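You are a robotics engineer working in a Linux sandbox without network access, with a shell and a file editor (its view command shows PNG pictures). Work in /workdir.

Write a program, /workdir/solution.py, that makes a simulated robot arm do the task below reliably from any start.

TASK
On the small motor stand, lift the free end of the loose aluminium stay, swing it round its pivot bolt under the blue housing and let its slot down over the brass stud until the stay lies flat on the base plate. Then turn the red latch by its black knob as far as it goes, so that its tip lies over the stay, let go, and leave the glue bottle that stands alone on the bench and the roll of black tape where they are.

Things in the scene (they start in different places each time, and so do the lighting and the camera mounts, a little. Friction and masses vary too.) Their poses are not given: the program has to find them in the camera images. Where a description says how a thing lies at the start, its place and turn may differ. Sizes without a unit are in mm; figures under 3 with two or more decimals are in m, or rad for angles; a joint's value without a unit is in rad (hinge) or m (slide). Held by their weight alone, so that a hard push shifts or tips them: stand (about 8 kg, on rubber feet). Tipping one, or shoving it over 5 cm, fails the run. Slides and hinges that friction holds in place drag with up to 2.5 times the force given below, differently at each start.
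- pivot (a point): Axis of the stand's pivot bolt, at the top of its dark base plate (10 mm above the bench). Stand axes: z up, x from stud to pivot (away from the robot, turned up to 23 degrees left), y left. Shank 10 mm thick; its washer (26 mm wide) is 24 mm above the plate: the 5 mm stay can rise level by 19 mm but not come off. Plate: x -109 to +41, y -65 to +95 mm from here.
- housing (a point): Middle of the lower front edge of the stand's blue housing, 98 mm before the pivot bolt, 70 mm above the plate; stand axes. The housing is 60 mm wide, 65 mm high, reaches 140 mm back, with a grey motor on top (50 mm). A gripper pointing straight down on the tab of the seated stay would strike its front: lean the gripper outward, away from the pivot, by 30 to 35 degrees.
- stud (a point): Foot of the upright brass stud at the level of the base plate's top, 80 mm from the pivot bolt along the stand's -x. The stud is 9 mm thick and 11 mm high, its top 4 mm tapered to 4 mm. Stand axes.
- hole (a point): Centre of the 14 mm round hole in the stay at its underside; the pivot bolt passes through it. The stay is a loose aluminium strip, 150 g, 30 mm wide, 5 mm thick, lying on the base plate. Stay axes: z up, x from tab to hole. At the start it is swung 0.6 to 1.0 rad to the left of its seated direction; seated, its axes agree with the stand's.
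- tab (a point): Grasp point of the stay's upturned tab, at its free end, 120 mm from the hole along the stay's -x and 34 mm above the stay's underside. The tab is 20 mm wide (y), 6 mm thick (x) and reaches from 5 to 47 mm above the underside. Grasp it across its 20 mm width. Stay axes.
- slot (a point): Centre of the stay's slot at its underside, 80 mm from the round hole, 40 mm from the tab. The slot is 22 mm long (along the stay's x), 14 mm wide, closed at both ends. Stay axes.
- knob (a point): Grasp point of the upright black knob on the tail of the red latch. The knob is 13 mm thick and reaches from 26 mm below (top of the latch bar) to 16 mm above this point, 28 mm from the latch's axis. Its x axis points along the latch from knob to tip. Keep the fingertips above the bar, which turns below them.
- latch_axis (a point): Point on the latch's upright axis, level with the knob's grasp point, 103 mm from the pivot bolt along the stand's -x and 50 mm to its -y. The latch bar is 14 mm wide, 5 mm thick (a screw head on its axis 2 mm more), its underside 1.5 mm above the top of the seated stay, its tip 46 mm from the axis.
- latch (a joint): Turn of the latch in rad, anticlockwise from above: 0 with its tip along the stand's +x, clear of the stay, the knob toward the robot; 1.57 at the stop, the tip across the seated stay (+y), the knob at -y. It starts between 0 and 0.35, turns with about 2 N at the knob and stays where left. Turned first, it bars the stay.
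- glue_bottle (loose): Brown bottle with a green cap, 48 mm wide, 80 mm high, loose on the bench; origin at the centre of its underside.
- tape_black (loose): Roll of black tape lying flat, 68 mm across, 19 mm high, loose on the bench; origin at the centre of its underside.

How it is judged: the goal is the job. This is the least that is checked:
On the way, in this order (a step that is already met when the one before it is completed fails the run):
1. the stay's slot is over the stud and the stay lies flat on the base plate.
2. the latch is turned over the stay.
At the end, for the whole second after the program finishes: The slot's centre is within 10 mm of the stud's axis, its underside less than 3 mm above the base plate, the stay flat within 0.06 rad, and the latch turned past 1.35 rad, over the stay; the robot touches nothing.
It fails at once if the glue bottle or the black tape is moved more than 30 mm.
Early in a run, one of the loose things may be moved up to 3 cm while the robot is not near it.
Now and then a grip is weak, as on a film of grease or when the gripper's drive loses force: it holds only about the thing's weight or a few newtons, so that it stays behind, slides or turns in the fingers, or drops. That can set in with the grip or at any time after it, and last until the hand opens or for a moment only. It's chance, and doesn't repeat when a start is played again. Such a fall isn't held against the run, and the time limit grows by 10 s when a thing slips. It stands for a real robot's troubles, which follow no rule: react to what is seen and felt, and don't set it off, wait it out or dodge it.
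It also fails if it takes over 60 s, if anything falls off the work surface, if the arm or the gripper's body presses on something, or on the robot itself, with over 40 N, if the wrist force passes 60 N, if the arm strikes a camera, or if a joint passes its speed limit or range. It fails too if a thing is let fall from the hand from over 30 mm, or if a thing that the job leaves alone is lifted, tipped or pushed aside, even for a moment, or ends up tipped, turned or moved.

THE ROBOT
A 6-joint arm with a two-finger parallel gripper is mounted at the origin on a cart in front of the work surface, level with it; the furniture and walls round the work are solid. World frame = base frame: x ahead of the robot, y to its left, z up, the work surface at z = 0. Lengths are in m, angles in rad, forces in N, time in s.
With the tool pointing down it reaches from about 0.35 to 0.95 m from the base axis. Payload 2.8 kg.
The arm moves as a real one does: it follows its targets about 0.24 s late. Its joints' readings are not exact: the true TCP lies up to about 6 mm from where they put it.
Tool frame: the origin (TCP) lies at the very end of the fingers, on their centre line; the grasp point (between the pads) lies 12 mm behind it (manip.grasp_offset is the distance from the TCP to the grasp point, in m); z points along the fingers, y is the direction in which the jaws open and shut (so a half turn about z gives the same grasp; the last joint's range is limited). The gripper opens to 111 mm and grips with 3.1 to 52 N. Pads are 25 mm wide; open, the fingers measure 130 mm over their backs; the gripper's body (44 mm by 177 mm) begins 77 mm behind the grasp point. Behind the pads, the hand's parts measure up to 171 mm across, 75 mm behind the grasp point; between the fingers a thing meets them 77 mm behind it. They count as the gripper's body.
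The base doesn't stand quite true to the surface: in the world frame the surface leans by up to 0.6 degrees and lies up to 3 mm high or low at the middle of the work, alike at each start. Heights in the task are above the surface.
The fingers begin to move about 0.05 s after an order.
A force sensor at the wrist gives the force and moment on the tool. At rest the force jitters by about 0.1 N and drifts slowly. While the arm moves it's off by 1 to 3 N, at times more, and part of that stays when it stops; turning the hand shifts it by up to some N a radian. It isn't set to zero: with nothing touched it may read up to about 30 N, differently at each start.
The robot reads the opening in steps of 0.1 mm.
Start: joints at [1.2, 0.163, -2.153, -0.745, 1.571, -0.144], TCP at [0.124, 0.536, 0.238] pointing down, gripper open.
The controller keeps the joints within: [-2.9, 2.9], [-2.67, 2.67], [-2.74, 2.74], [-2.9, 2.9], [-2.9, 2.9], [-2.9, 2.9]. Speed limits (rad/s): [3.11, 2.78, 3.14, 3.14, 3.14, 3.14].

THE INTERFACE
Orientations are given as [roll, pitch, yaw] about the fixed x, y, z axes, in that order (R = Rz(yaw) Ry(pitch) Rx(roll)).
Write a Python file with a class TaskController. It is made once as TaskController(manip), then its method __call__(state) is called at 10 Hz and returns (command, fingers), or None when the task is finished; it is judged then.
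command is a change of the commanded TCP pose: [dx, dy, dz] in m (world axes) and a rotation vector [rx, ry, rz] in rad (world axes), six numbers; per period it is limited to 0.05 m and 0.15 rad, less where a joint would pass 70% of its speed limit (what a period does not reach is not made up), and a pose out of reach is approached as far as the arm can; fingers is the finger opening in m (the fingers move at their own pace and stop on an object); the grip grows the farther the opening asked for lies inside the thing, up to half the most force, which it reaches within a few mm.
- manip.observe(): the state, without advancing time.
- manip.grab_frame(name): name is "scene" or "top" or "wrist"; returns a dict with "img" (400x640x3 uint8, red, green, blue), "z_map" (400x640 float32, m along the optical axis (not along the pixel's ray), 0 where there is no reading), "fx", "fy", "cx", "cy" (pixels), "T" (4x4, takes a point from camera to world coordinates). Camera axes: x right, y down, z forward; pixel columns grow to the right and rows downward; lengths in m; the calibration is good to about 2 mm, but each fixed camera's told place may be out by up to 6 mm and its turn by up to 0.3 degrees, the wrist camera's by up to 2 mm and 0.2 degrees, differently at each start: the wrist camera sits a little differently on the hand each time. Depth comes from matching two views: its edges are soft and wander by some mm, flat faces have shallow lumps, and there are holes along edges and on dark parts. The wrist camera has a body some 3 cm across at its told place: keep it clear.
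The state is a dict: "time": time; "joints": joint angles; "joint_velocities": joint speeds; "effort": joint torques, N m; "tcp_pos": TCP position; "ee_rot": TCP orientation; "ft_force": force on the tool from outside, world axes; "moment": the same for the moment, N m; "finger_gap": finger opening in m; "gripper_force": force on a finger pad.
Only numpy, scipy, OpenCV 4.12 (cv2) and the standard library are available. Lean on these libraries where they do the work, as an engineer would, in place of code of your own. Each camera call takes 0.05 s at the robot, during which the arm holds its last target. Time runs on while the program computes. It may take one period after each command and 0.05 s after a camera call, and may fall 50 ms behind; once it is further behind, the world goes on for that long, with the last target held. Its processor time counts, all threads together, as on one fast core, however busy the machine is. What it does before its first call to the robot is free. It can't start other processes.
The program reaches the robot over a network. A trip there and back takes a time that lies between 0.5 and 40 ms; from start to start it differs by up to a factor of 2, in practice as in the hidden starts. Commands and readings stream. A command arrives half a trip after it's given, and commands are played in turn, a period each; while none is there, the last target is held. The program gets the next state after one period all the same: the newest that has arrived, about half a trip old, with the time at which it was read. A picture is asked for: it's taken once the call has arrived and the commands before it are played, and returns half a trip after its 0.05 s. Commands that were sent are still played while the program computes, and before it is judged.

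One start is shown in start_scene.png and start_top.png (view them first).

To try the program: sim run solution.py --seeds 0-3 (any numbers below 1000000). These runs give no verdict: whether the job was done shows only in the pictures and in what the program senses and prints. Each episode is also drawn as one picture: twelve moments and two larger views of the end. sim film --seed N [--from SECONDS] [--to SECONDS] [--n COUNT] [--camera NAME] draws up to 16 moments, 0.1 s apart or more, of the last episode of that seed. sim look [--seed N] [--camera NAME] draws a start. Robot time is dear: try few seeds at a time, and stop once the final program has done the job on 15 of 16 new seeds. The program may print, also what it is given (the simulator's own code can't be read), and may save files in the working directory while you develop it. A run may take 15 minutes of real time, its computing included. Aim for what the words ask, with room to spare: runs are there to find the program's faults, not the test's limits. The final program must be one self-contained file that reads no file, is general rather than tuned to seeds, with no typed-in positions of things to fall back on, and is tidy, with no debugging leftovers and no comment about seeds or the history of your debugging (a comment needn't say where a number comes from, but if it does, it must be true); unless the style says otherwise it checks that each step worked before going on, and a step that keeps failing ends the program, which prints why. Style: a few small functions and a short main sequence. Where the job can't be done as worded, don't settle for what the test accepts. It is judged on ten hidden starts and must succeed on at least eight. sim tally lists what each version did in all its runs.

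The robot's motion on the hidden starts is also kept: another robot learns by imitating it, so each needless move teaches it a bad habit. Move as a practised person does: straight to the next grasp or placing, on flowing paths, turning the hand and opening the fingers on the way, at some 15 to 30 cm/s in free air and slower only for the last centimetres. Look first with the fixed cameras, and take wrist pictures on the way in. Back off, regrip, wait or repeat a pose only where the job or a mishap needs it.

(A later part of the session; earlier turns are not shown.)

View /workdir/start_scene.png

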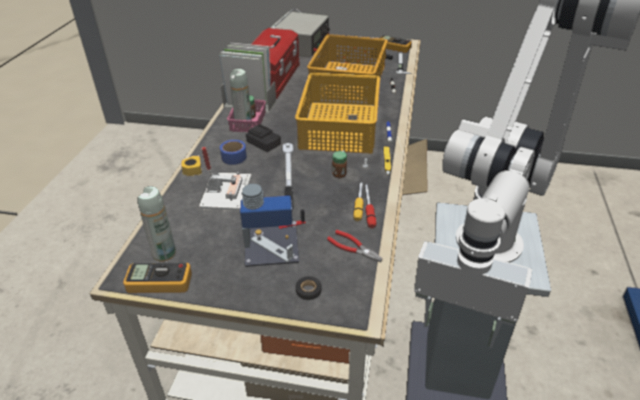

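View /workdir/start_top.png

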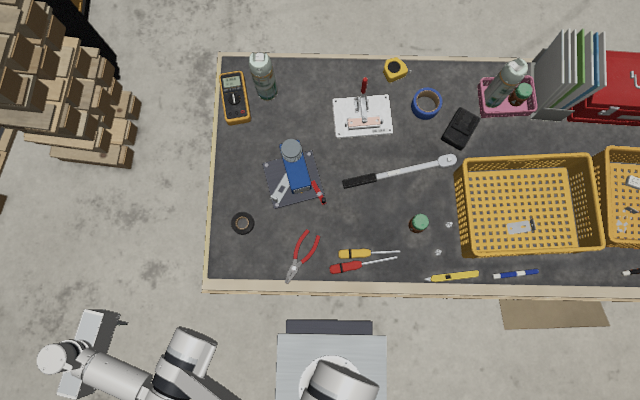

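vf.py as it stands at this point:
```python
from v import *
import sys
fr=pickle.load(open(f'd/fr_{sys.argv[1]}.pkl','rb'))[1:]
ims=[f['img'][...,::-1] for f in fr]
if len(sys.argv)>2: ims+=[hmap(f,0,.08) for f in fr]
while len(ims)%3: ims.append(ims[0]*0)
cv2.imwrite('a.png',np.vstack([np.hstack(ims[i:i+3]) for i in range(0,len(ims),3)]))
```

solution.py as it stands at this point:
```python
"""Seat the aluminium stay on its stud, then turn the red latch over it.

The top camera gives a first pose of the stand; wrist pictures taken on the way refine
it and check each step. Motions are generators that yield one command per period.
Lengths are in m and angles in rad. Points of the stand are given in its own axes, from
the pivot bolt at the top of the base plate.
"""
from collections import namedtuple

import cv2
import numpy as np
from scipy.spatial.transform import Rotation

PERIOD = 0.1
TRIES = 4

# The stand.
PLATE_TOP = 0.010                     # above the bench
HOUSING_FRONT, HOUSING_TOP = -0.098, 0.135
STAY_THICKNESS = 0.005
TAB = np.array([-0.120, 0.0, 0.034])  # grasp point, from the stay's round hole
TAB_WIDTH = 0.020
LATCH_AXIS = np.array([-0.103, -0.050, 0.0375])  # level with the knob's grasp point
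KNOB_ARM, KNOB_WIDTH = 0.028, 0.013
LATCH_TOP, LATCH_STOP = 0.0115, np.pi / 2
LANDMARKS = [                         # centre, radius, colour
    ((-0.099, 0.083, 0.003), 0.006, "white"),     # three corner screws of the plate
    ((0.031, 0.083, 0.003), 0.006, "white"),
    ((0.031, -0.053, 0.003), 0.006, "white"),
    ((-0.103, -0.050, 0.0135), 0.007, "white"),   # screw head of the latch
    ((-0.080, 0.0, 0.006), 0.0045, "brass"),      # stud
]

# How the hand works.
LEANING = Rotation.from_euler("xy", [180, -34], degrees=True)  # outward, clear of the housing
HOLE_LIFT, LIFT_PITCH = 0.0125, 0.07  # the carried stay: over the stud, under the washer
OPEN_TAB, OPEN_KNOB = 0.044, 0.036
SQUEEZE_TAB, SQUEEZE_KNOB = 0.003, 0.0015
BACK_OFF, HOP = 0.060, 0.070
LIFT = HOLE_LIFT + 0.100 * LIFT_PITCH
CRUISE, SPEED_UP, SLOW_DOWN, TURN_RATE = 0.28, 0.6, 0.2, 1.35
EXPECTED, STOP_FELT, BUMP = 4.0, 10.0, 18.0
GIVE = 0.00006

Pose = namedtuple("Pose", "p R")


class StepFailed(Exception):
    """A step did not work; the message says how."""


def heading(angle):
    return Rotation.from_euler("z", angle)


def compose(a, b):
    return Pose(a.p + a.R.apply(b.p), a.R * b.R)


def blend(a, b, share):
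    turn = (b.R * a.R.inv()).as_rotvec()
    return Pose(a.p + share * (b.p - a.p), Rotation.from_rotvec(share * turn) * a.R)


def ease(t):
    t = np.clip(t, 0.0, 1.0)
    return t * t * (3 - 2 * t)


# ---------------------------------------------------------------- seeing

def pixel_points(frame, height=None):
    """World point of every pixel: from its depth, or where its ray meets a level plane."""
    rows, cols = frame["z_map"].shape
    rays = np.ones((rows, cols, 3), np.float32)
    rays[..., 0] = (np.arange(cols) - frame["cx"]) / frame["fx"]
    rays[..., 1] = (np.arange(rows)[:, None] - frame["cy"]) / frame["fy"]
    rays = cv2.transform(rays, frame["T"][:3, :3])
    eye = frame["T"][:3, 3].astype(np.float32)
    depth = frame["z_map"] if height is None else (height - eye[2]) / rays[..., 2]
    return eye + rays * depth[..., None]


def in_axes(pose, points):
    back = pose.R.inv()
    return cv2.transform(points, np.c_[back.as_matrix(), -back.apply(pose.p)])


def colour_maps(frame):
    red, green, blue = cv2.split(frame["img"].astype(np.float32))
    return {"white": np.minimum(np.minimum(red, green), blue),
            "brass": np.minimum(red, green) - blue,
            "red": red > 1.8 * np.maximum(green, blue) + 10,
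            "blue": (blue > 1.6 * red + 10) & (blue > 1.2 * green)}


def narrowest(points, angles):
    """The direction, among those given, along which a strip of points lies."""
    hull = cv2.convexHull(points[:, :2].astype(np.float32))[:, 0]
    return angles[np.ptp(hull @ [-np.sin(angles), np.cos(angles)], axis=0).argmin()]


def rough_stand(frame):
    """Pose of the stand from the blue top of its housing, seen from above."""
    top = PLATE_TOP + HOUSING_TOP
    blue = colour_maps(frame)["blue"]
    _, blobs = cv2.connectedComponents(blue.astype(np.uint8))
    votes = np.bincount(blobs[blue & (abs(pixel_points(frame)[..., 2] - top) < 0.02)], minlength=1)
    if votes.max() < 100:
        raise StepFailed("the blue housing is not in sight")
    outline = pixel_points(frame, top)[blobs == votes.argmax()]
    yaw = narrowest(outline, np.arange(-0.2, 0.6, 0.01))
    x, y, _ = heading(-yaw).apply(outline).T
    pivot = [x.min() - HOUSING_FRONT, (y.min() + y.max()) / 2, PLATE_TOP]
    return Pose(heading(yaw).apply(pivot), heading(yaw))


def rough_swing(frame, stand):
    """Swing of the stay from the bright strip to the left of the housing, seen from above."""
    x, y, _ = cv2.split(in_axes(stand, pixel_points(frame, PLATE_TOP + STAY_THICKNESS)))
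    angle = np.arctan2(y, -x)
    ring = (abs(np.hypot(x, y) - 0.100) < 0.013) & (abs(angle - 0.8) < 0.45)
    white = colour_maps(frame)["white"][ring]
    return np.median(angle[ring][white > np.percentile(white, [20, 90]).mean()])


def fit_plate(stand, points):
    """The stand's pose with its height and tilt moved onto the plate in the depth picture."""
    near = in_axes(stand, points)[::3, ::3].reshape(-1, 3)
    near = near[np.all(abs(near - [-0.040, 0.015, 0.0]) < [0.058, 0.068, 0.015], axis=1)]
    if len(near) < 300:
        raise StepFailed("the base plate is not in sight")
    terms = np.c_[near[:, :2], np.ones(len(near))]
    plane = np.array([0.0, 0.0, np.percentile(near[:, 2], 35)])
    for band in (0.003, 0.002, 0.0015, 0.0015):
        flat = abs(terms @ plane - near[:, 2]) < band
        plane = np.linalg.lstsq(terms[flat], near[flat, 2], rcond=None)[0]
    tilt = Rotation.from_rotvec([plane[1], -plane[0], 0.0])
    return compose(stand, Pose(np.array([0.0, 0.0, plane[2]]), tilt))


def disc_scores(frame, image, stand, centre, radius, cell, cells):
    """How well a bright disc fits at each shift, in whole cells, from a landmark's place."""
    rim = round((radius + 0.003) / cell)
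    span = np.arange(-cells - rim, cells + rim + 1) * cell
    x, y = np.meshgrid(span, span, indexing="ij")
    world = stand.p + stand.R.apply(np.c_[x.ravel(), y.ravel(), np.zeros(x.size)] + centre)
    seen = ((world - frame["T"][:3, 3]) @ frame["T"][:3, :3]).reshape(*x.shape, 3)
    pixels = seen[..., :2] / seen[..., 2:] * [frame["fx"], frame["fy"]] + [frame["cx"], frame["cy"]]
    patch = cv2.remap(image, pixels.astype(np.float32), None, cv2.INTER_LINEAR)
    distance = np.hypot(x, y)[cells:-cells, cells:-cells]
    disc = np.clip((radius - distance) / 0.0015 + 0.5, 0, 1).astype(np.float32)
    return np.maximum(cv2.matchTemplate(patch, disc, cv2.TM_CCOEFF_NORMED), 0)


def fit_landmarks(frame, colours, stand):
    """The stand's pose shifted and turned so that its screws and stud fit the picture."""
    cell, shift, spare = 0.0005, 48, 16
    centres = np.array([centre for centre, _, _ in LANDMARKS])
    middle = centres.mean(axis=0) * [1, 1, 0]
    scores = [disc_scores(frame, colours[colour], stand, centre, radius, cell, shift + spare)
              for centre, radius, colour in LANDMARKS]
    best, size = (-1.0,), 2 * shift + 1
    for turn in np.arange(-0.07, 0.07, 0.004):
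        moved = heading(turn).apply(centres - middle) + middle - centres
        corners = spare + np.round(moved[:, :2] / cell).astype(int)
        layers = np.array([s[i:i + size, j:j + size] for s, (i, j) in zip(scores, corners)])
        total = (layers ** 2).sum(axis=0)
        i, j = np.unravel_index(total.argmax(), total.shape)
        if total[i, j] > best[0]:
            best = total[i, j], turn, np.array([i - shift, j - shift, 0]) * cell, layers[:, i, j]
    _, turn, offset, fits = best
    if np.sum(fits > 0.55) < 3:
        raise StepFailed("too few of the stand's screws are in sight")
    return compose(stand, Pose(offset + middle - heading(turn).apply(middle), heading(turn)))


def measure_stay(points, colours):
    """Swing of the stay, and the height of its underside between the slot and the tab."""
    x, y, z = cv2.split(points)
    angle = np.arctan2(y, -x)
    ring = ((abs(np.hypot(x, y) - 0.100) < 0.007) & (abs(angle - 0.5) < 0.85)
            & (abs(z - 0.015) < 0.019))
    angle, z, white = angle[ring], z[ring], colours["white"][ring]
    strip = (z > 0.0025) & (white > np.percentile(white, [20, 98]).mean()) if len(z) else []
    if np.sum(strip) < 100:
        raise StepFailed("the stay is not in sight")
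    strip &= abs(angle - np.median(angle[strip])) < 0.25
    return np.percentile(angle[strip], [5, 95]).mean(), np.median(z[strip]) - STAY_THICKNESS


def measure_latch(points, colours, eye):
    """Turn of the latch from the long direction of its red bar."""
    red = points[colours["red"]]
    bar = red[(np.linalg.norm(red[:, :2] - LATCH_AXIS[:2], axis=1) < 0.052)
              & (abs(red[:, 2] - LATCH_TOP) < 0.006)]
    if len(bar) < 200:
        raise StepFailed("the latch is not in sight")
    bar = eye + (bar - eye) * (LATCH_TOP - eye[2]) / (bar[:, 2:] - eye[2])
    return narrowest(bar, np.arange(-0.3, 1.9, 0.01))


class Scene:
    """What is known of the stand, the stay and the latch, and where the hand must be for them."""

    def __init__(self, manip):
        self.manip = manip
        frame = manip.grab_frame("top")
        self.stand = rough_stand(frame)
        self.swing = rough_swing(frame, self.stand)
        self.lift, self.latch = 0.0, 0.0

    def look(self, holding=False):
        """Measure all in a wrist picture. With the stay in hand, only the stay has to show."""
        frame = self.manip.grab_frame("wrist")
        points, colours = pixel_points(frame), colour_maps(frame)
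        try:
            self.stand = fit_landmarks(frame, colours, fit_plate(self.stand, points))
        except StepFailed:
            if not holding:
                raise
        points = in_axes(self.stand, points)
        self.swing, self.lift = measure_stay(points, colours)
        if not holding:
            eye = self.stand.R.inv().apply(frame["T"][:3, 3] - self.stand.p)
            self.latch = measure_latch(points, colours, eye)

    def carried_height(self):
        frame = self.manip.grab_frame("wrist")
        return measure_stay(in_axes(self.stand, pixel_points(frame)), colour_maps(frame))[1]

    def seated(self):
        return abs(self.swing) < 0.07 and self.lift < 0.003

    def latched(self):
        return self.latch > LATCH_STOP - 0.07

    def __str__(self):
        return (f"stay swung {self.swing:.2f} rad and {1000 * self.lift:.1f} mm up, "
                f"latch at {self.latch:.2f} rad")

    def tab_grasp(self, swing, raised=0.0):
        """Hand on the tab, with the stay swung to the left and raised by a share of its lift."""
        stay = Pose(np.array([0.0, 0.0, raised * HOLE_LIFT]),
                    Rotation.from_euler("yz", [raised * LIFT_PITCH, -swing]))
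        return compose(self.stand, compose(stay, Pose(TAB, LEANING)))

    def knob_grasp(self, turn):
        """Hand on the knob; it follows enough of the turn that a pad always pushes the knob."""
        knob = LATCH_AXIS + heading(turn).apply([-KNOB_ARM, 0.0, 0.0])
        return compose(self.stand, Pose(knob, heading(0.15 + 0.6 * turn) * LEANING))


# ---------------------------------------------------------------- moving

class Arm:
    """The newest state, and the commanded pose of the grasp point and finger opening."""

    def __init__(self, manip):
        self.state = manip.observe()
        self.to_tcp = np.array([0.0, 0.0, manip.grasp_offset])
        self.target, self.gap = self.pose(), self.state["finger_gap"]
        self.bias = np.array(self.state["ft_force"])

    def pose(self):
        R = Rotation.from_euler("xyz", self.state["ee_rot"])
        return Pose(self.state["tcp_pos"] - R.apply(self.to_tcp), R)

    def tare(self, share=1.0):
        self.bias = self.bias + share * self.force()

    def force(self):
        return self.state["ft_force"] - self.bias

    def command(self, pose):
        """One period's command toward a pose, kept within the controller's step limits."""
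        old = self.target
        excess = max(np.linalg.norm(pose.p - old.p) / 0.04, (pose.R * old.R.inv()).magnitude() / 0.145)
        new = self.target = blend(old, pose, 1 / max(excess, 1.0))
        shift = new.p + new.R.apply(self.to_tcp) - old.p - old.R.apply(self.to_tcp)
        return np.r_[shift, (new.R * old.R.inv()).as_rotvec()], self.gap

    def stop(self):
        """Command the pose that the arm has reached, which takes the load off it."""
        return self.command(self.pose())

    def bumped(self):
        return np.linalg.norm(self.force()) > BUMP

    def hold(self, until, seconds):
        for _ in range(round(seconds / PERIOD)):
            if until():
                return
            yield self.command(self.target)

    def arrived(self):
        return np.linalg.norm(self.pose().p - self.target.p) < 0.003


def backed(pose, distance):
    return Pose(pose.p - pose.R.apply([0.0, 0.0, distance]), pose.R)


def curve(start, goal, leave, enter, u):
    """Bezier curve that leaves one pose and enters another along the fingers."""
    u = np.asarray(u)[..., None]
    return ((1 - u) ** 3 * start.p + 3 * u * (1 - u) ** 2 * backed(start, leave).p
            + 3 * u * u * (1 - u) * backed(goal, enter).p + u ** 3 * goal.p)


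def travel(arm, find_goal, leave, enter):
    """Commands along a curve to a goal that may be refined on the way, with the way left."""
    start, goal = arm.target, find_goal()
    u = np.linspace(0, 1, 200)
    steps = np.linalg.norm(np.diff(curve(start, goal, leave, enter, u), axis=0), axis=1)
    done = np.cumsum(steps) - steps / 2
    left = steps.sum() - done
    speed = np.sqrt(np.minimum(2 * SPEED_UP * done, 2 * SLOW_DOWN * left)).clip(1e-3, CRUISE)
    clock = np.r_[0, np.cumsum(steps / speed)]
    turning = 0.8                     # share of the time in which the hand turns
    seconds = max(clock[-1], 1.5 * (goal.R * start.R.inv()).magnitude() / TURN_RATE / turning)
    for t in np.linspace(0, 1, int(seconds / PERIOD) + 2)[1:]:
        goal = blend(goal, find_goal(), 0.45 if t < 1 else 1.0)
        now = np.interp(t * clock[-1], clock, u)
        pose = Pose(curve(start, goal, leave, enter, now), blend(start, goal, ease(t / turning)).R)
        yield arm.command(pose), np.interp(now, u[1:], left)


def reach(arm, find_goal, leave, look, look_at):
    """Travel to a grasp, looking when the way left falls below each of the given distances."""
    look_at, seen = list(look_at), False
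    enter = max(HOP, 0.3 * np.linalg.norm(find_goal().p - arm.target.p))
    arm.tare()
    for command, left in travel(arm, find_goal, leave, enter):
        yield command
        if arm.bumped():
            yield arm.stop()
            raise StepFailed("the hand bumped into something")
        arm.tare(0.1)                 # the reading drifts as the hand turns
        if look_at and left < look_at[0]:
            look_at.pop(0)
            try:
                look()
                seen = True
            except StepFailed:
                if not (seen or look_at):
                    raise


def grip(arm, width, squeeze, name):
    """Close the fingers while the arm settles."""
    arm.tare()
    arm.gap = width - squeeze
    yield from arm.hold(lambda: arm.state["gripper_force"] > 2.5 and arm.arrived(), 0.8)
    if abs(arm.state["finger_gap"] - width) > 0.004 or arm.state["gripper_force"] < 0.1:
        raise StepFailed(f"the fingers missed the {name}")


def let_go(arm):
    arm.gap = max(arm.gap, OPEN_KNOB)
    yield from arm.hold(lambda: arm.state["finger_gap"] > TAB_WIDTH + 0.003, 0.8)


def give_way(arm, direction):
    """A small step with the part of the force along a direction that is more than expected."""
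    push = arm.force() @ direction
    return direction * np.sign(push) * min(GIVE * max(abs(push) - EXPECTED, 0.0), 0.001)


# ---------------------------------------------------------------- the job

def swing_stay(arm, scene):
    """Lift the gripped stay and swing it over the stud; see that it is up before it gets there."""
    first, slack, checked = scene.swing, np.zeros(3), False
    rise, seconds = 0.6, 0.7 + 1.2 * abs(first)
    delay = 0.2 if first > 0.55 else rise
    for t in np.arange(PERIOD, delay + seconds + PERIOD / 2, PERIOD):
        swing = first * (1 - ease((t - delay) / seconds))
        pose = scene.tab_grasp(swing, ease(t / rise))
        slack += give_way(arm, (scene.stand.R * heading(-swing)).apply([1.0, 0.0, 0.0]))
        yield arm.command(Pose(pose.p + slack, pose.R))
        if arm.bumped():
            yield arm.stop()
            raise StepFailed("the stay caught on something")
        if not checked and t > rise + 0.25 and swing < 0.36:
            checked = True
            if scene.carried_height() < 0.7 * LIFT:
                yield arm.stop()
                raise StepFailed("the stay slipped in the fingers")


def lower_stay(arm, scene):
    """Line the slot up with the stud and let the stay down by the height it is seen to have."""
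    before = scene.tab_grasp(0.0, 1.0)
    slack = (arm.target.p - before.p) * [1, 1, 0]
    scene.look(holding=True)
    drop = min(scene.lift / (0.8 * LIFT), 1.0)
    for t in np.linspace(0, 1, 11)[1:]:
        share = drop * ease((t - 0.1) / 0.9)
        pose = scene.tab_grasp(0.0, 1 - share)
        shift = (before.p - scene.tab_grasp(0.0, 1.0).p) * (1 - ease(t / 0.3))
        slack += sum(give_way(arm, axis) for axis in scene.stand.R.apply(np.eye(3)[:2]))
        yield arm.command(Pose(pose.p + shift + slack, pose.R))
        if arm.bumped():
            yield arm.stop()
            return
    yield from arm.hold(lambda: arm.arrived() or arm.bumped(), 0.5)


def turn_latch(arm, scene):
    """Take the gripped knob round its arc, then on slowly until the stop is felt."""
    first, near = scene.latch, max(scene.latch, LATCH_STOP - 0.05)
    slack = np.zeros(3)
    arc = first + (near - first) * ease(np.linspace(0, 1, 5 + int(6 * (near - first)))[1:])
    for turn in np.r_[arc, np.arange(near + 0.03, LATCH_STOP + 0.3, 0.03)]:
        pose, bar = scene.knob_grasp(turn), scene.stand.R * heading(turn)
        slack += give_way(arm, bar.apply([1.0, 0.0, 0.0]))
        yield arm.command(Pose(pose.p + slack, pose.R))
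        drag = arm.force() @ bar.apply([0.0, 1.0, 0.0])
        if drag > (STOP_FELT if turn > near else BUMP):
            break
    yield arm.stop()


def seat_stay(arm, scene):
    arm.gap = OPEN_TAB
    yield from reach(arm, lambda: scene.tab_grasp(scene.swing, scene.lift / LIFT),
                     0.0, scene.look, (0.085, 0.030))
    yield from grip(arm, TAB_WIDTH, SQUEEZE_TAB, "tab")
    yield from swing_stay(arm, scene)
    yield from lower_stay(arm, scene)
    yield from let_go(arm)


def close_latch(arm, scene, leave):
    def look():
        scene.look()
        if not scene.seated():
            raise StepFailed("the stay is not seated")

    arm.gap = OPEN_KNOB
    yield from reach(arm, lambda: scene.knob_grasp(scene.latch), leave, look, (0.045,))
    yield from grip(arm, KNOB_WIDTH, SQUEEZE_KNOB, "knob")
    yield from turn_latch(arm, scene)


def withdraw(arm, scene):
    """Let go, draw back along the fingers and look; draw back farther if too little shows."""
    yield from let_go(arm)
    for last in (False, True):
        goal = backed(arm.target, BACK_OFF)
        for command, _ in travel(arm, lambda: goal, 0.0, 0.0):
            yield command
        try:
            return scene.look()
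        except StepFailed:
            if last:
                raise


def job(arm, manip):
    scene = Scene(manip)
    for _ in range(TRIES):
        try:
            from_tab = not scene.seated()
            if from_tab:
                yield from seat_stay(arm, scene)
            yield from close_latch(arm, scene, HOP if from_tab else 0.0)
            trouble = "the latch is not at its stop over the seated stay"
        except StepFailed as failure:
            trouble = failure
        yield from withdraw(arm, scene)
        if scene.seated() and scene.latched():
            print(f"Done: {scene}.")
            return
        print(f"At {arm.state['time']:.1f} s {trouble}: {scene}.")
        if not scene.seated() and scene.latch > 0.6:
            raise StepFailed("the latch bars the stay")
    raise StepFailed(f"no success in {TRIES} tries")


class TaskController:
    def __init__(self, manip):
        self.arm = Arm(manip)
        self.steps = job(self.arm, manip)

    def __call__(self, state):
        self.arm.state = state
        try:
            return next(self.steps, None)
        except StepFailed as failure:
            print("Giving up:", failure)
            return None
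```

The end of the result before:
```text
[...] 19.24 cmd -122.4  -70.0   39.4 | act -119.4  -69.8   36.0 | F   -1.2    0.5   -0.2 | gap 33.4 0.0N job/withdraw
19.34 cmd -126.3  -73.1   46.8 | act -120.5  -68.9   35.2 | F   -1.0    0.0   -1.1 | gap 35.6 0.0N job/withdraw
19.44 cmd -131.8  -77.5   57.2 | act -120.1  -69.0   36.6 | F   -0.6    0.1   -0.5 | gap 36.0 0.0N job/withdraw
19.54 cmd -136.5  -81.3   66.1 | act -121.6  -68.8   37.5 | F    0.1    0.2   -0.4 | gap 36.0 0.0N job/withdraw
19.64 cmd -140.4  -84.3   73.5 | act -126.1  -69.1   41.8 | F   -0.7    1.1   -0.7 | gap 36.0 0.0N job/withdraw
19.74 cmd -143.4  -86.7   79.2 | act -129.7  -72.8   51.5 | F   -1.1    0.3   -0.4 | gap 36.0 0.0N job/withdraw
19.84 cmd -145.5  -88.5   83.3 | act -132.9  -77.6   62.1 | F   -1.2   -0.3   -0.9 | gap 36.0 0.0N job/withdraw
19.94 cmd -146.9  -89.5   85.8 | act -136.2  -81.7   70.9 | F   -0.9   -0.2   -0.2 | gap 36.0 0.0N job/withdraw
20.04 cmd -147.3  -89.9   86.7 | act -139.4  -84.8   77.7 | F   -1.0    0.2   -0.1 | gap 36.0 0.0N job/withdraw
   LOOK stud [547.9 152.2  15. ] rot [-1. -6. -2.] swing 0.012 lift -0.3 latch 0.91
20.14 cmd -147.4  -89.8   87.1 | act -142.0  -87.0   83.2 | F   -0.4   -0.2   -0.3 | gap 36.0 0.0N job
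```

```bash
cd /workdir; python3 vf.py 627_152
```

View /workdir/a.png

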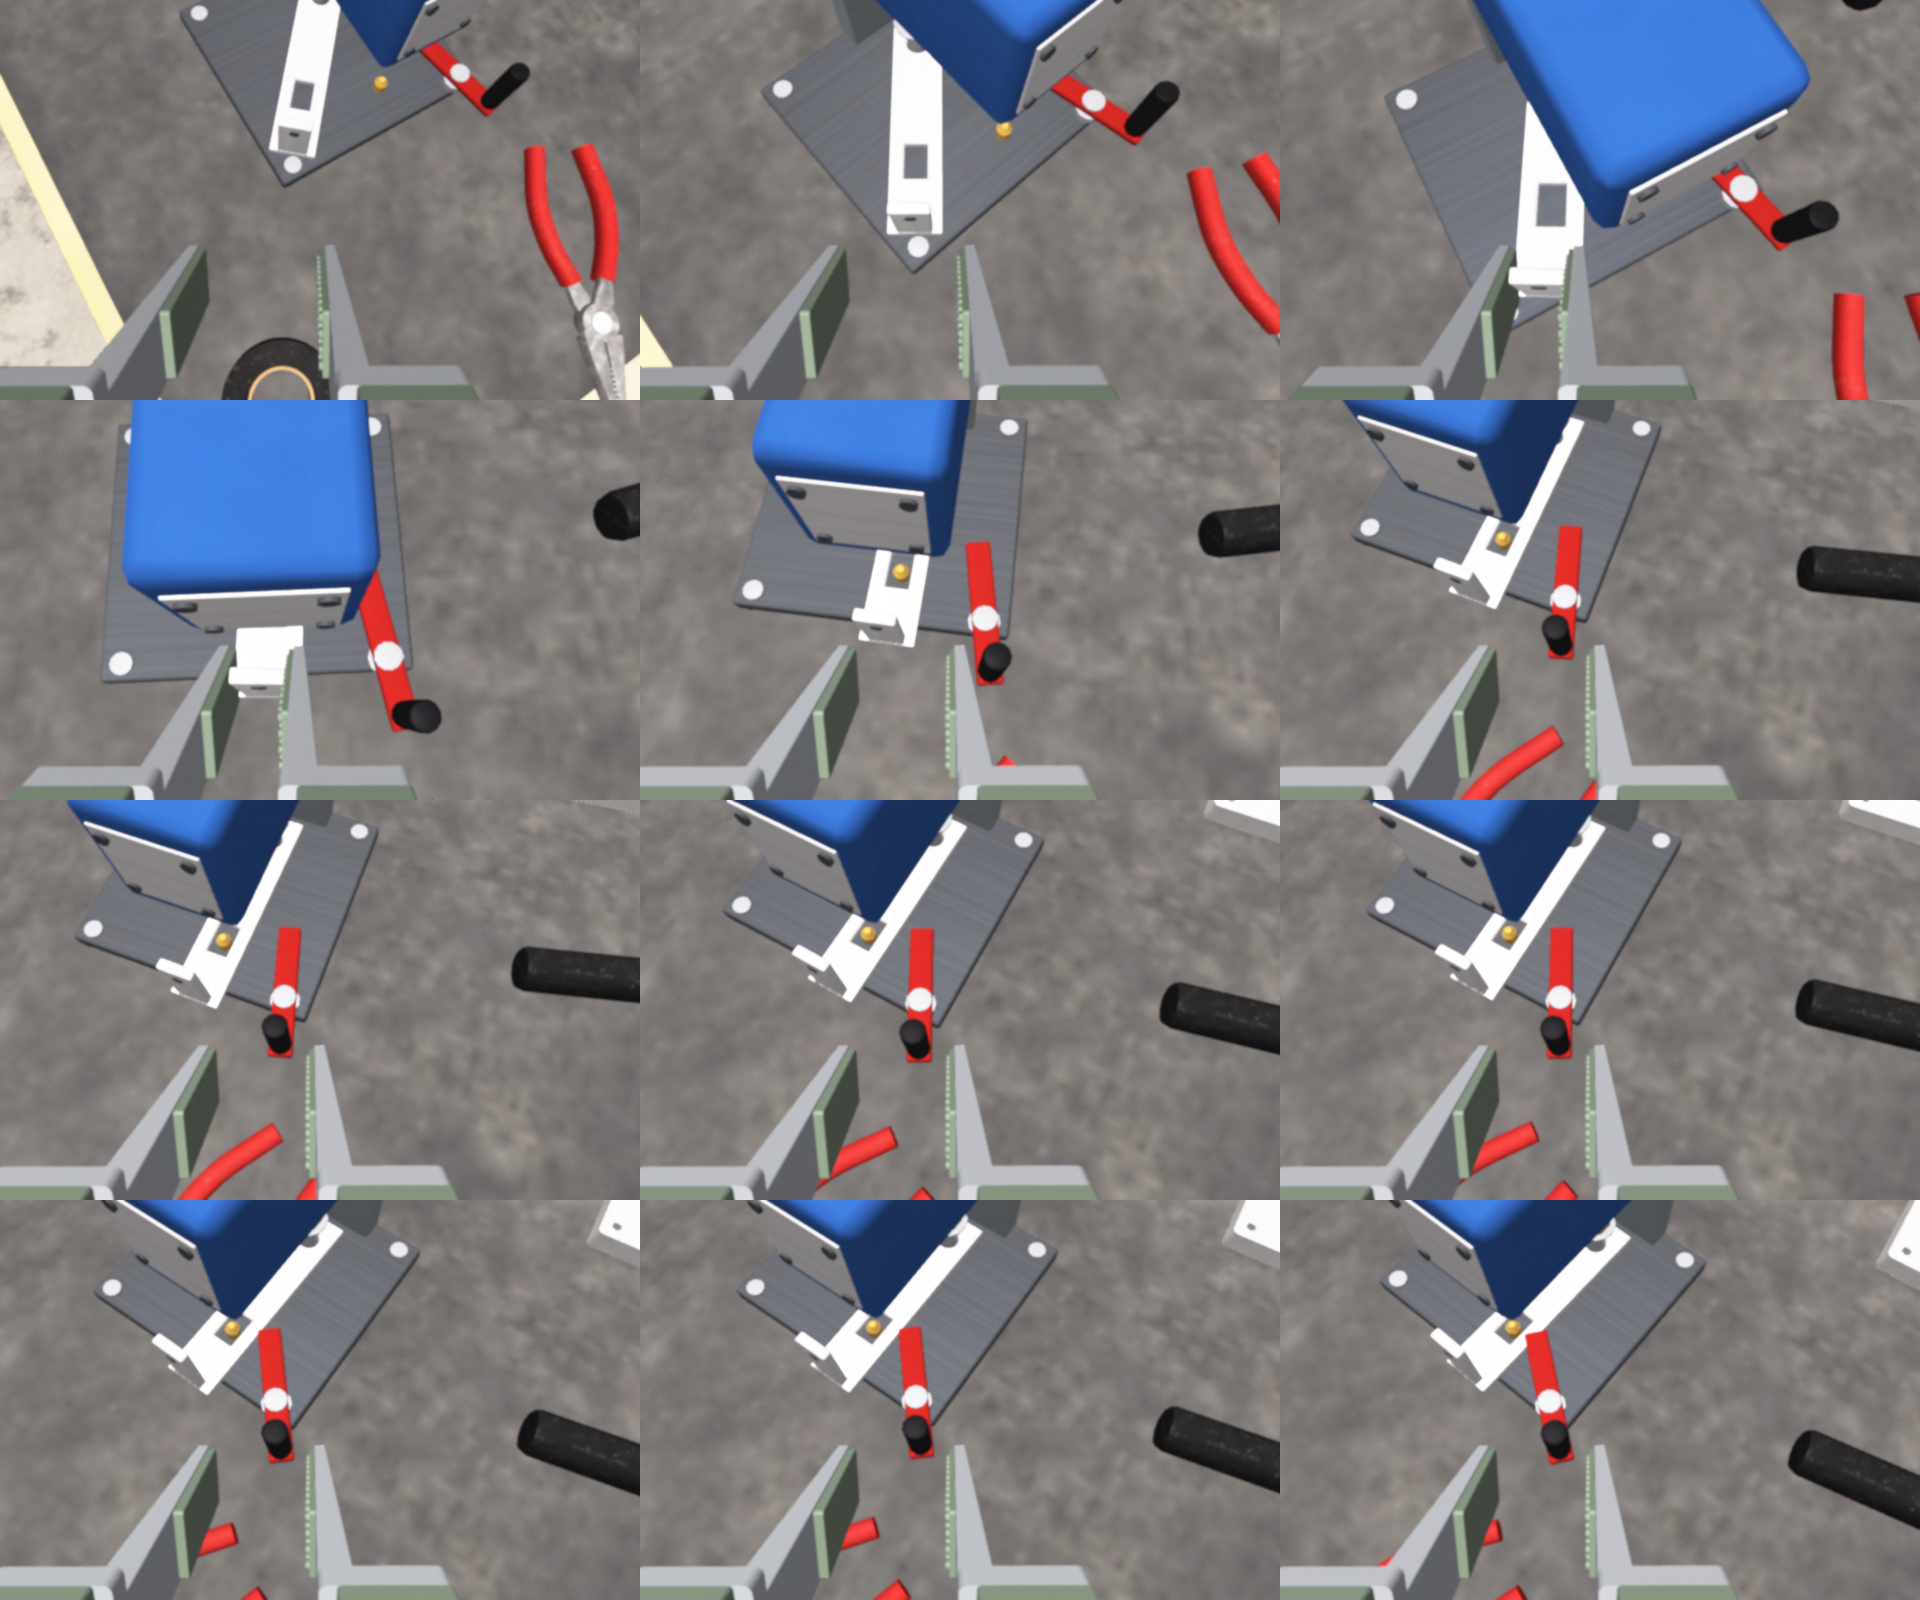

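```bash
cd /workdir; python3 - <<'E'
s=open('solution.py').read()
def rep(a,b):
    global s
    assert a in s,a
    s=s.replace(a,b)
rep("def fit_landmarks(frame, colours, stand):","def fit_landmarks(frame, colours, stand, close):")
rep('''so that its screws and stud fit the picture."""
    cell, shift, spare = 0.0005, 48, 16''','''so that its screws and stud fit the picture.

    If the pose is known to be close, the search is narrow and two landmarks will do.
    """
    cell, spare = 0.0005, 16
    shift, twist, needed = (14, 0.016, 2) if close else (48, 0.072, 3)''')
rep("np.arange(-0.07, 0.07, 0.004)","np.arange(-twist, twist + 0.002, 0.004)")
rep("> 0.55) < 3","> 0.55) < needed")
rep("fit_plate(self.stand, points))","fit_plate(self.stand, points), holding)")
rep("- 0.100) < 0.007","- 0.102) < 0.008")
rep("SQUEEZE_KNOB = 0.003, 0.0015","SQUEEZE_KNOB = 0.002, 0.0")
rep('''arm.state["gripper_force"] > 2.5 and arm.arrived()''','''arm.state["finger_gap"] < width + 0.001 and arm.arrived()''')
rep("heading(0.15 + 0.6 * turn)","heading(0.15 + 0.65 * turn)")
a=s.index('def lower_stay'); b=s.index('def turn_latch')
s=s[:a]+'''def lower_stay(arm, scene):
    """Line the slot up with the stud and let the stay down by the height it is seen to have."""
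    start, slack = arm.target, np.zeros(3)
    scene.look(holding=True)
    if scene.lift < 0.003:
        return
    seat = scene.tab_grasp(0.0)
    floor = max(arm.pose().p[2] - scene.lift - 0.001, seat.p[2])
    arm.tare()
    for t in np.linspace(0, 1, 10)[1:]:
        down = ease(t)
        over = blend(start, blend(scene.tab_grasp(0.0, 1.0), seat, down), ease(t / 0.35))
        slack += sum(give_way(arm, axis) for axis in np.eye(3)[:2])
        height = start.p[2] + down * (floor - start.p[2])
        yield arm.command(Pose(np.r_[over.p[:2], height] + slack, over.R))
        if arm.force()[2] > LANDED:
            yield arm.stop()
            return
    yield from arm.hold(lambda: arm.arrived() or arm.force()[2] > LANDED, 0.5)


'''+s[b:]
rep("EXPECTED, STOP_FELT, BUMP = 4.0, 10.0, 18.0","EXPECTED, LANDED, STOP_FELT, BUMP = 4.0, 8.0, 10.0, 18.0")
open('solution.py','w').write(s)
E
rm d/log_* d/fr_*; cat solution.py devtail.py > dev.py && sim run dev.py --seeds 1 && tail -n +32 d/log_* | head -120
```

```text
seed 1: ran (17.15 s)
  peaks (forces smoothed over 0.04 s; joint_speed as a share of its limit): {'wrist_N': 23.03, 'joint_speed': 0.49}
  printed:
    At 5.9 s the stay slipped in the fingers: stay swung 0.42 rad and -0.1 mm up, latch at 0.19 rad.
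    Done: stay swung 0.04 rad and -0.0 mm up, latch at 1.57 rad.
    log 639_225
       LOOK stud [564.3 200.9  13. ] rot [  4. -16. 376.] swing 0.852 lift 1.3 latch 0.18
       LOOK stud [565.2 201.3  13.4] rot [  3. -16. 376.] swing 0.844 lift 0.0 latch 0.19
       LOOK carried 0.5
       LOOK stud [564.  201.5  13.8] rot [  1. -12. 372.] swing 0.421 lift -0.1 latch 0.19
       LOOK stud [564.6 201.2  13.8] rot [  1. -13. 372.] swing 0.426 lift -0.1 latch 0.19
       LOOK stud [564.2 201.   13.8] rot [  1. -14. 372.] swing 0.421 lift 0.1 latch 0.19
       LOOK carried 18.8
       LOOK stud [563.3 200.3  14.2] rot [ -0. -13. 368.] swing 0.081 lift 18.8 latch 0.19
       LOOK stud [564.3 199.5  14. ] rot [ -2.  -7. 372.] swing 0.032 lift -0.0 latch 0.19
       LOOK stud [565.4 196.7  13.3] rot [ -4.   2. 372.] swing 0.039 lift -0.0 latch 1.57
seed 1 drawn, picture: /workdir/pics/film_10_1.png
1 run
 3.09 cmd  -79.7   89.7   34.0 | act  -82.0   92.6   38.3 | F    0.2    0.3   -0.4 | gap 42.6 0.0N grip/hold
 3.19 cmd  -79.7   89.7   34.0 | act  -80.7   91.2   36.3 | F    0.5   -0.1   -0.1 | gap 32.6 0.0N grip/hold
 3.29 cmd  -79.7   89.7   34.0 | act  -80.0   90.5   35.6 | F    0.4    0.2    0.2 | gap 21.3 0.1N grip/hold
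 3.39 cmd  -79.6   89.5   35.5 | act  -79.5   90.3   35.5 | F   -0.1    0.1    1.3 | gap 19.8 26.0N seat_stay/swing_stay
 3.49 cmd  -79.3   89.2   39.4 | act  -79.3   90.2   35.5 | F    0.0    0.4    1.8 | gap 19.8 19.5N seat_stay/swing_stay
 3.59 cmd  -79.6   88.1   44.4 | act  -79.2   90.2   35.3 | F    0.3    0.4    0.4 | gap 20.0 4.2N seat_stay/swing_stay
 3.69 cmd  -81.2   85.7   49.4 | act  -79.0   90.2   35.0 | F   -0.3    0.2    0.0 | gap 20.0 4.0N seat_stay/swing_stay
 3.79 cmd  -84.0   82.3   53.3 | act  -78.0   89.9   36.7 | F    0.9    0.4   -0.7 | gap 20.0 4.0N seat_stay/swing_stay
 3.89 cmd  -87.6   78.0   54.8 | act  -78.2   88.8   42.9 | F    0.1    0.2    0.1 | gap 20.0 4.0N seat_stay/swing_stay
 3.99 cmd  -92.0   72.9   54.8 | act  -79.3   86.7   49.3 | F   -0.2    0.5    0.3 | gap 19.9 4.0N seat_stay/swing_stay
 4.09 cmd  -96.5   66.8   54.8 | act  -82.2   83.5   51.7 | F    0.8    0.1   -0.8 | gap 19.9 4.0N seat_stay/swing_stay
 4.19 cmd -100.9   59.9   54.8 | act  -84.4   79.7   55.9 | F    0.1   -0.4   -0.1 | gap 19.9 4.0N seat_stay/swing_stay
 4.29 cmd -104.9   52.5   54.8 | act  -86.8   75.1   60.0 | F    0.8    0.2    0.7 | gap 19.5 4.0N seat_stay/swing_stay
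 4.39 cmd -108.5   44.6   54.8 | act  -90.8   69.6   60.4 | F    0.3   -0.3    1.7 | gap 19.3 4.0N seat_stay/swing_stay
 4.49 cmd -111.5   36.5   54.8 | act  -95.3   63.1   59.5 | F    0.9    0.1    1.2 | gap 19.5 4.0N seat_stay/swing_stay
   LOOK carried 0.5
 4.59 cmd -101.7   52.5   58.1 | act  -99.6   56.0   58.8 | F    0.1   -1.0    1.3 | gap 19.6 4.0N seat_stay/swing_stay
 4.77 cmd -101.7   52.5   58.1 | act -105.7   42.8   57.9 | F    0.2   -1.9    1.3 | gap 19.8 4.0N let_go/hold
 4.87 cmd -101.7   52.5   58.1 | act -106.6   40.7   57.0 | F    0.6   -1.7    1.0 | gap 21.2 0.0N let_go/hold
 4.97 cmd -103.0   53.2   60.8 | act -107.3   43.1   55.3 | F    0.0   -1.8   -0.0 | gap 31.2 0.0N job/withdraw
 5.07 cmd -107.0   55.2   68.4 | act -105.1   46.5   57.2 | F    0.2   -1.0    0.5 | gap 35.4 0.0N job/withdraw
 5.17 cmd -112.6   57.9   79.3 | act -103.7   49.2   58.9 | F    0.6   -0.8    0.7 | gap 36.0 0.0N job/withdraw
 5.27 cmd -117.5   60.3   88.7 | act -102.6   51.7   62.1 | F    1.1   -0.9   -0.5 | gap 36.0 0.1N job/withdraw
 5.37 cmd -121.5   62.3   96.3 | act -104.6   54.2   68.2 | F    0.4   -1.1    0.1 | gap 36.0 0.0N job/withdraw
 5.47 cmd -124.6   63.8  102.3 | act -109.4   56.9   76.9 | F    0.3   -1.0    0.2 | gap 36.0 0.0N job/withdraw
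 5.57 cmd -126.8   64.9  106.6 | act -113.8   59.5   86.4 | F    1.7   -1.1    0.9 | gap 36.0 0.0N job/withdraw
 5.67 cmd -128.1   65.6  109.2 | act -117.9   61.7   94.5 | F    0.4   -1.3    0.3 | gap 36.0 0.0N job/withdraw
 5.77 cmd -128.6   65.8  110.1 | act -121.5   63.3  100.5 | F    0.4   -1.0    0.4 | gap 36.0 0.0N job/withdraw
   LOOK stud [564.  201.5  13.8] rot [  1. -12. 372.] swing 0.421 lift -0.1 latch 0.19
 5.87 cmd -129.7   64.7  107.3 | act -124.0   63.6  104.4 | F    0.0    0.0    0.0 | gap 36.0 0.0N seat_stay/reach
   LOOK stud [564.6 201.2  13.8] rot [  1. -13. 372.] swing 0.426 lift -0.1 latch 0.19
 6.03 cmd -132.2   64.5  100.0 | act -127.1   65.3  108.5 | F   -0.1   -0.1    0.4 | gap 37.4 0.0N seat_stay/reach
 6.20 cmd -131.9   62.4   87.3 | act -128.8   65.5  108.4 | F   -0.2    0.5   -0.0 | gap 43.7 0.0N seat_stay/reach
 6.30 cmd -128.9   59.8   74.5 | act -128.7   65.4  109.6 | F    0.1    0.3    0.3 | gap 44.0 0.0N seat_stay/reach
 6.40 cmd -124.9   57.4   63.7 | act -131.0   65.2  104.0 | F    0.4    0.8    1.1 | gap 44.0 0.0N seat_stay/reach
 6.50 cmd -120.8   55.2   54.7 | act -132.8   65.1   91.9 | F   -0.0   -0.6   -0.3 | gap 44.0 0.0N seat_stay/reach
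   LOOK stud [564.2 201.   13.8] rot [  1. -14. 372.] swing 0.421 lift 0.1 latch 0.19
 6.60 cmd -116.9   53.0   47.6 | act -130.9   65.1   79.5 | F   -0.0    0.1   -0.5 | gap 44.0 0.0N seat_stay/reach
 6.77 cmd -114.0   51.4   42.0 | act -127.0   62.7   61.6 | F   -0.1   -0.3   -0.1 | gap 44.0 0.0N seat_stay/reach
 6.87 cmd -111.7   50.2   37.9 | act -123.7   60.4   55.7 | F    0.6    0.4   -0.2 | gap 44.0 0.0N seat_stay/reach
 6.97 cmd -110.2   49.5   35.3 | act -119.1   57.0   51.3 | F   -0.1    0.4    0.5 | gap 44.0 0.0N seat_stay/reach
 7.07 cmd -109.5   49.1   34.1 | act -115.9   53.7   45.8 | F   -0.1   -0.8   -0.1 | gap 44.0 0.0N seat_stay/reach
 7.17 cmd -109.5   49.1   34.1 | act -113.5   51.3   40.9 | F    0.0    0.0    0.0 | gap 44.0 0.0N grip/hold
 7.27 cmd -109.5   49.1   34.1 | act -111.6   50.3   37.8 | F   -0.1   -0.9    0.3 | gap 42.6 0.0N grip/hold
 7.37 cmd -109.5   49.1   34.1 | act -110.3   49.7   36.3 | F   -0.2   -0.7    0.9 | gap 32.6 0.0N grip/hold
 7.47 cmd -109.5   49.1   34.1 | act -109.6   49.4   35.8 | F   -0.3   -0.6    0.7 | gap 21.3 0.0N grip/hold
 7.57 cmd -109.3   49.0   35.5 | act -109.2   49.4   35.7 | F   -0.8   -0.3    2.3 | gap 19.6 26.0N seat_stay/swing_stay
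 7.67 cmd -108.9   48.8   39.4 | act -109.1   49.4   35.7 | F   -1.7   -0.2    4.6 | gap 19.6 26.0N seat_stay/swing_stay
 7.77 cmd -108.4   48.6   44.4 | act -109.0   49.4   35.6 | F   -2.2   -0.1    6.1 | gap 19.6 26.0N seat_stay/swing_stay
 7.87 cmd -108.1   48.4   49.4 | act -108.7   49.5   35.6 | F   -9.7    2.4    9.2 | gap 19.6 26.0N seat_stay/swing_stay
 7.97 cmd -107.8   48.3   53.3 | act -108.3   49.7   36.3 | F   -7.4    1.1    2.3 | gap 19.6 26.0N seat_stay/swing_stay
 8.07 cmd -107.6   48.2   54.8 | act -107.5   49.3   40.5 | F   -4.7    1.3   -0.1 | gap 19.6 26.0N seat_stay/swing_stay
 8.17 cmd -108.0   47.3   54.8 | act -106.8   49.1   45.4 | F   -2.2   -0.4   -1.6 | gap 19.6 26.0N seat_stay/swing_stay
 8.27 cmd -109.0   44.9   54.8 | act -106.4   48.8   50.8 | F   -3.1    0.2   -1.3 | gap 19.6 26.0N seat_stay/swing_stay
 8.37 cmd -110.5   41.1   54.8 | act -106.2   48.5   54.8 | F   -3.0    0.1   -0.7 | gap 19.8 26.0N seat_stay/swing_stay
   LOOK carried 18.8
 8.47 cmd -112.2   36.4   54.8 | act -106.8   47.6   55.8 | F   -1.0   -0.2   -0.8 | gap 19.6 26.0N seat_stay/swing_stay
 8.63 cmd -113.8   30.9   54.8 | act -108.5   43.8   55.3 | F    0.1   -0.2   -0.9 | gap 19.6 26.0N seat_stay/swing_stay
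 8.73 cmd -115.2   24.9   54.8 | act -108.9   41.4   57.3 | F   -1.3   -0.5   -1.4 | gap 19.6 26.0N seat_stay/swing_stay
 8.83 cmd -116.4   19.0   54.8 | act -110.3   37.8   57.2 | F   -2.6   -0.7   -0.4 | gap 19.6 26.0N seat_stay/swing_stay
 8.93 cmd -117.1   13.2   54.8 | act -111.9   33.1   56.8 | F   -2.8   -0.3   -1.4 | gap 19.6 26.0N seat_stay/swing_stay
 9.03 cmd -117.6    8.2   54.8 | act -113.3   27.6   56.4 | F   -2.5   -0.9   -0.8 | gap 19.6 26.0N seat_stay/swing_stay
 9.13 cmd -117.8    4.1   54.8 | act -114.6   21.8   56.2 | F   -2.6   -0.8    0.0 | gap 19.6 26.0N seat_stay/swing_stay
 9.23 cmd -117.9    1.3   54.8 | act -115.5   16.1   56.1 | F   -2.0   -1.1   -0.4 | gap 19.8 26.0N seat_stay/swing_stay
 9.33 cmd -117.9    0.2   54.8 | act -116.2   10.8   56.1 | F   -2.3   -1.1   -0.6 | gap 19.8 26.0N seat_stay/swing_stay
   LOOK stud [563.3 200.3  14.2] rot [ -0. -13. 368.] swing 0.081 lift 18.8 latch 0.19
 9.43 cmd -117.0    0.3   53.8 | act -115.6    6.5   55.7 | F    0.0    0.0    0.0 | gap 19.8 26.0N seat_stay/lower_stay
 9.60 cmd -117.4    0.1   52.1 | act -116.0    1.9   55.6 | F    1.0    0.3   -0.0 | gap 19.8 26.0N seat_stay/lower_stay
 9.70 cmd -118.0    0.0   49.6 | act -115.9    0.9   56.0 | F    0.7   -0.3    0.1 | gap 19.8 26.0N seat_stay/lower_stay
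 9.80 cmd -118.4   -0.0   46.7 | act -116.3    0.7   55.5 | F    1.1   -0.5    0.6 | gap 19.6 26.0N seat_stay/lower_stay
 9.90 cmd -118.9   -0.0   43.6 | act -117.6    1.0   53.8 | F    2.2   -0.0   -0.1 | gap 19.6 26.0N seat_stay/lower_stay
10.00 cmd -119.3   -0.0   40.7 | act -119.6    1.2   50.4 | F    2.5   -0.2   -0.4 | gap 19.6 26.0N seat_stay/lower_stay
10.10 cmd -119.6   -0.0   38.3 | act -119.6    1.0   47.3 | F    3.0   -0.5   -0.0 | gap 19.6 26.0N seat_stay/lower_stay
10.20 cmd -119.9   -0.0   36.6 | act -119.4    0.7   44.4 | F    3.0   -0.3    0.2 | gap 19.6 26.0N seat_stay/lower_stay
10.30 cmd -120.0   -0.0   35.9 | act -119.5    0.5   41.7 | F    2.9   -0.8   -0.3 | gap 19.6 26.0N seat_stay/lower_stay
10.40 cmd -120.0   -0.0   35.9 | act -119.7    0.5   39.3 | F    2.6   -0.5   -0.2 | gap 19.6 26.0N lower_stay/hold
10.50 cmd -120.0   -0.0   35.9 | act -119.9    0.4   37.5 | F    3.0   -0.1   -0.1 | gap 19.6 26.0N let_go/hold
10.60 cmd -120.0   -0.0   35.9 | act -119.9    0.4   36.8 | F    3.0   -0.2    1.0 | gap 21.1 0.0N let_go/hold
10.70 cmd -122.2   -0.1   39.3 | act -119.6    0.3   37.1 | F   -0.0    0.0    0.0 | gap 31.1 0.0N close_latch/reach
10.80 cmd -127.8   -0.9   47.3 | act -119.5    0.3   37.3 | F    0.0   -0.0   -0.0 | gap 35.4 0.0N close_latch/reach
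10.90 cmd -136.5   -4.6   59.6 | act -119.3    0.2   37.9 | F    0.3    0.1    0.1 | gap 36.0 0.0N close_latch/reach
11.00 cmd -146.5  -13.7   72.6 | act -121.4    0.1   38.4 | F    0.3   -0.3   -0.4 | gap 36.0 0.0N close_latch/reach
11.10 cmd -153.1  -27.5   79.8 | act -127.8   -0.6   43.0 | F   -0.3    0.4   -0.6 | gap 36.0 0.0N close_latch/reach
11.20 cmd -154.1  -42.1   78.0 | act -134.6   -4.4   53.8 | F   -0.4    0.4    0.4 | gap 36.0 0.0N close_latch/reach
11.30 cmd -150.1  -51.2   69.7 | act -141.4  -12.0   65.0 | F    0.0    0.8    0.2 | gap 36.0 0.0N close_latch/reach
   LOOK stud [564.3 199.5  14. ] rot [ -2.  -7. 372.] swing 0.032 lift -0.0 latch 0.19
11.40 cmd -145.6  -54.3   60.4 | act -147.4  -22.0   74.5 | F   -0.1   -0.6   -0.1 | gap 36.0 0.0N close_latch/reach
11.57 cmd -140.5  -55.9   52.6 | act -149.9  -41.3   75.4 | F    0.0   -0.8    0.1 | gap 36.0 0.0N close_latch/reach
11.68 cmd -136.4  -56.1   46.4 | act -151.0  -46.5   70.7 | F   -0.7   -0.6   -0.5 | gap 36.0 0.0N close_latch/reach
11.78 cmd -133.4  -55.8   41.8 | act -147.7  -50.7   66.1 | F    0.0   -0.4   -0.2 | gap 36.0 0.0N close_latch/reach
11.88 cmd -131.5  -55.5   38.9 | act -142.5  -53.9   61.6 | F    0.1   -0.3    0.6 | gap 36.0 0.0N close_latch/reach
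11.97 cmd -130.5  -55.3   37.5 | act -138.0  -55.2   54.7 | F    0.4   -1.4    0.5 | gap 36.0 0.0N close_latch/reach
12.07 cmd -130.5  -55.3   37.5 | act -135.2  -55.8   47.6 | F   -0.0    0.0    0.0 | gap 36.0 0.0N grip/hold
12.18 cmd -130.5  -55.3   37.5 | act -133.3  -56.3   42.4 | F   -0.7    0.2    0.3 | gap 34.6 0.0N grip/hold
12.28 cmd -130.5  -55.3   37.5 | act -132.1  -56.9   39.9 | F   -0.7    0.2    0.6 | gap 24.6 0.0N grip/hold
12.38 cmd -130.5  -55.3   37.5 | act -131.2  -57.2   39.1 | F   -1.0   -0.2    0.7 | gap 15.0 0.0N grip/hold
12.47 cmd -130.3  -56.1   37.5 | act -130.7  -57.6   39.0 | F   -3.4   -5.0    2.5 | gap 13.3 2.0N close_latch/turn_latch
12.57 cmd -129.7  -58.4   37.5 | act -130.5  -57.5   38.9 | F   -2.8   -4.7    3.7 | gap 13.1 2.1N close_latch/turn_latch
12.68 cmd -128.4  -61.8   37.5 | act -130.5  -56.8   38.0 | F   -1.2   -4.4    5.7 | gap 13.1 2.2N close_latch/turn_latch
12.78 cmd -126.3  -65.6   37.5 | act -130.9  -53.7   34.4 | F   -1.4   -4.6    4.7 | gap 13.1 2.3N close_latch/turn_latch
12.88 cmd -123.2  -69.4   37.5 | act -130.3  -52.5   31.9 | F   -0.8   -1.3    1.3 | gap 13.0 0.6N close_latch/turn_latch
12.97 cmd -119.4  -72.7   37.5 | act -128.7  -53.5   31.1 | F  -10.2    5.4    5.9 | gap 13.1 4.7N close_latch/turn_latch
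13.07 cmd -115.2  -75.2   37.5 | act -127.2  -56.6   30.4 | F   -8.1    4.6    5.4 | gap 13.1 3.9N close_latch/turn_latch
13.18 cmd -111.1  -76.8   37.5 | act -125.6  -59.9   29.6 | F   -9.4    4.0    5.4 | gap 13.1 4.2N close_latch/turn_latch
13.28 cmd -107.7  -77.6   37.5 | act -122.2  -64.0   29.3 | F   -8.9    1.6    2.8 | gap 13.1 4.0N close_latch/turn_latch
13.38 cmd -105.3  -77.9   37.5 | act -118.2  -67.5   29.6 | F   -8.0    0.3    0.3 | gap 13.1 3.5N close_latch/turn_latch
13.47 cmd -104.4  -78.0   37.5 | act -114.1  -69.9   30.4 | F   -6.7   -0.7   -2.2 | gap 13.1 2.9N close_latch/turn_latch
13.57 cmd -103.6  -78.0   37.5 | act -110.6  -71.2   31.5 | F   -4.8   -0.5   -3.2 | gap 13.1 2.5N close_latch/turn_latch
13.68 cmd -102.7  -78.0   37.5 | act -108.1  -71.9   32.8 | F   -2.4    0.7   -3.2 | gap 13.1 2.2N close_latch/turn_latch
13.78 cmd -101.9  -78.0   37.5 | act -106.9  -72.3   33.0 | F   -1.8    0.8   -2.5 | gap 13.1 2.0N close_latch/turn_latch
13.88 cmd -101.1  -77.9   37.5 | act -106.0  -72.7   32.9 | F   -1.8    1.4    0.1 | gap 13.1 2.0N close_latch/turn_latch
13.97 cmd -100.2  -77.9   37.5 | act -105.2  -73.1   32.9 | F   -0.9    3.4    0.8 | gap 13.1 1.9N close_latch/turn_latch
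14.07 cmd  -99.4  -77.8   37.5 | act -104.5  -73.5   32.9 | F   -0.6    4.2    0.1 | gap 13.0 1.8N close_latch/turn_latch
14.18 cmd  -98.6  -77.6   37.5 | act -103.4  -74.3   33.5 | F   -0.9    3.3   -1.9 | gap 13.1 2.0N close_latch/turn_latch
14.28 cmd  -97.7  -77.5   37.5 | act -101.9  -75.9   35.1 | F   -2.0    3.2   -2.4 | gap 13.1 2.2N close_latch/turn_latch
14.38 cmd  -96.9  -77.3   37.5 | act -100.4  -77.4   36.6 | F   -2.1    3.5   -2.5 | gap 13.1 2.2N close_latch/turn_latch
14.47 cmd  -96.1  -77.0   37.5 | act  -99.5  -78.1   37.2 | F   -5.1    4.5   -1.7 | gap 13.1 3.9N close_latch/turn_latch
14.57 cmd  -99.2  -78.0   36.9 | act  -99.2  -78.0   36.9 | F  -13.0    2.0    6.5 | gap 13.1 7.5N close_latch/turn_latch
14.68 cmd  -99.2  -78.0   36.9 | act  -98.9  -78.0   36.8 | F  -19.6    1.5   11.1 | gap 13.2 10.9N let_go/hold
14.78 cmd  -99.2  -78.0   36.9 | act  -98.7  -78.0   37.1 | F   -2.4    1.1   -0.8 | gap 14.7 2.3N let_go/hold
```

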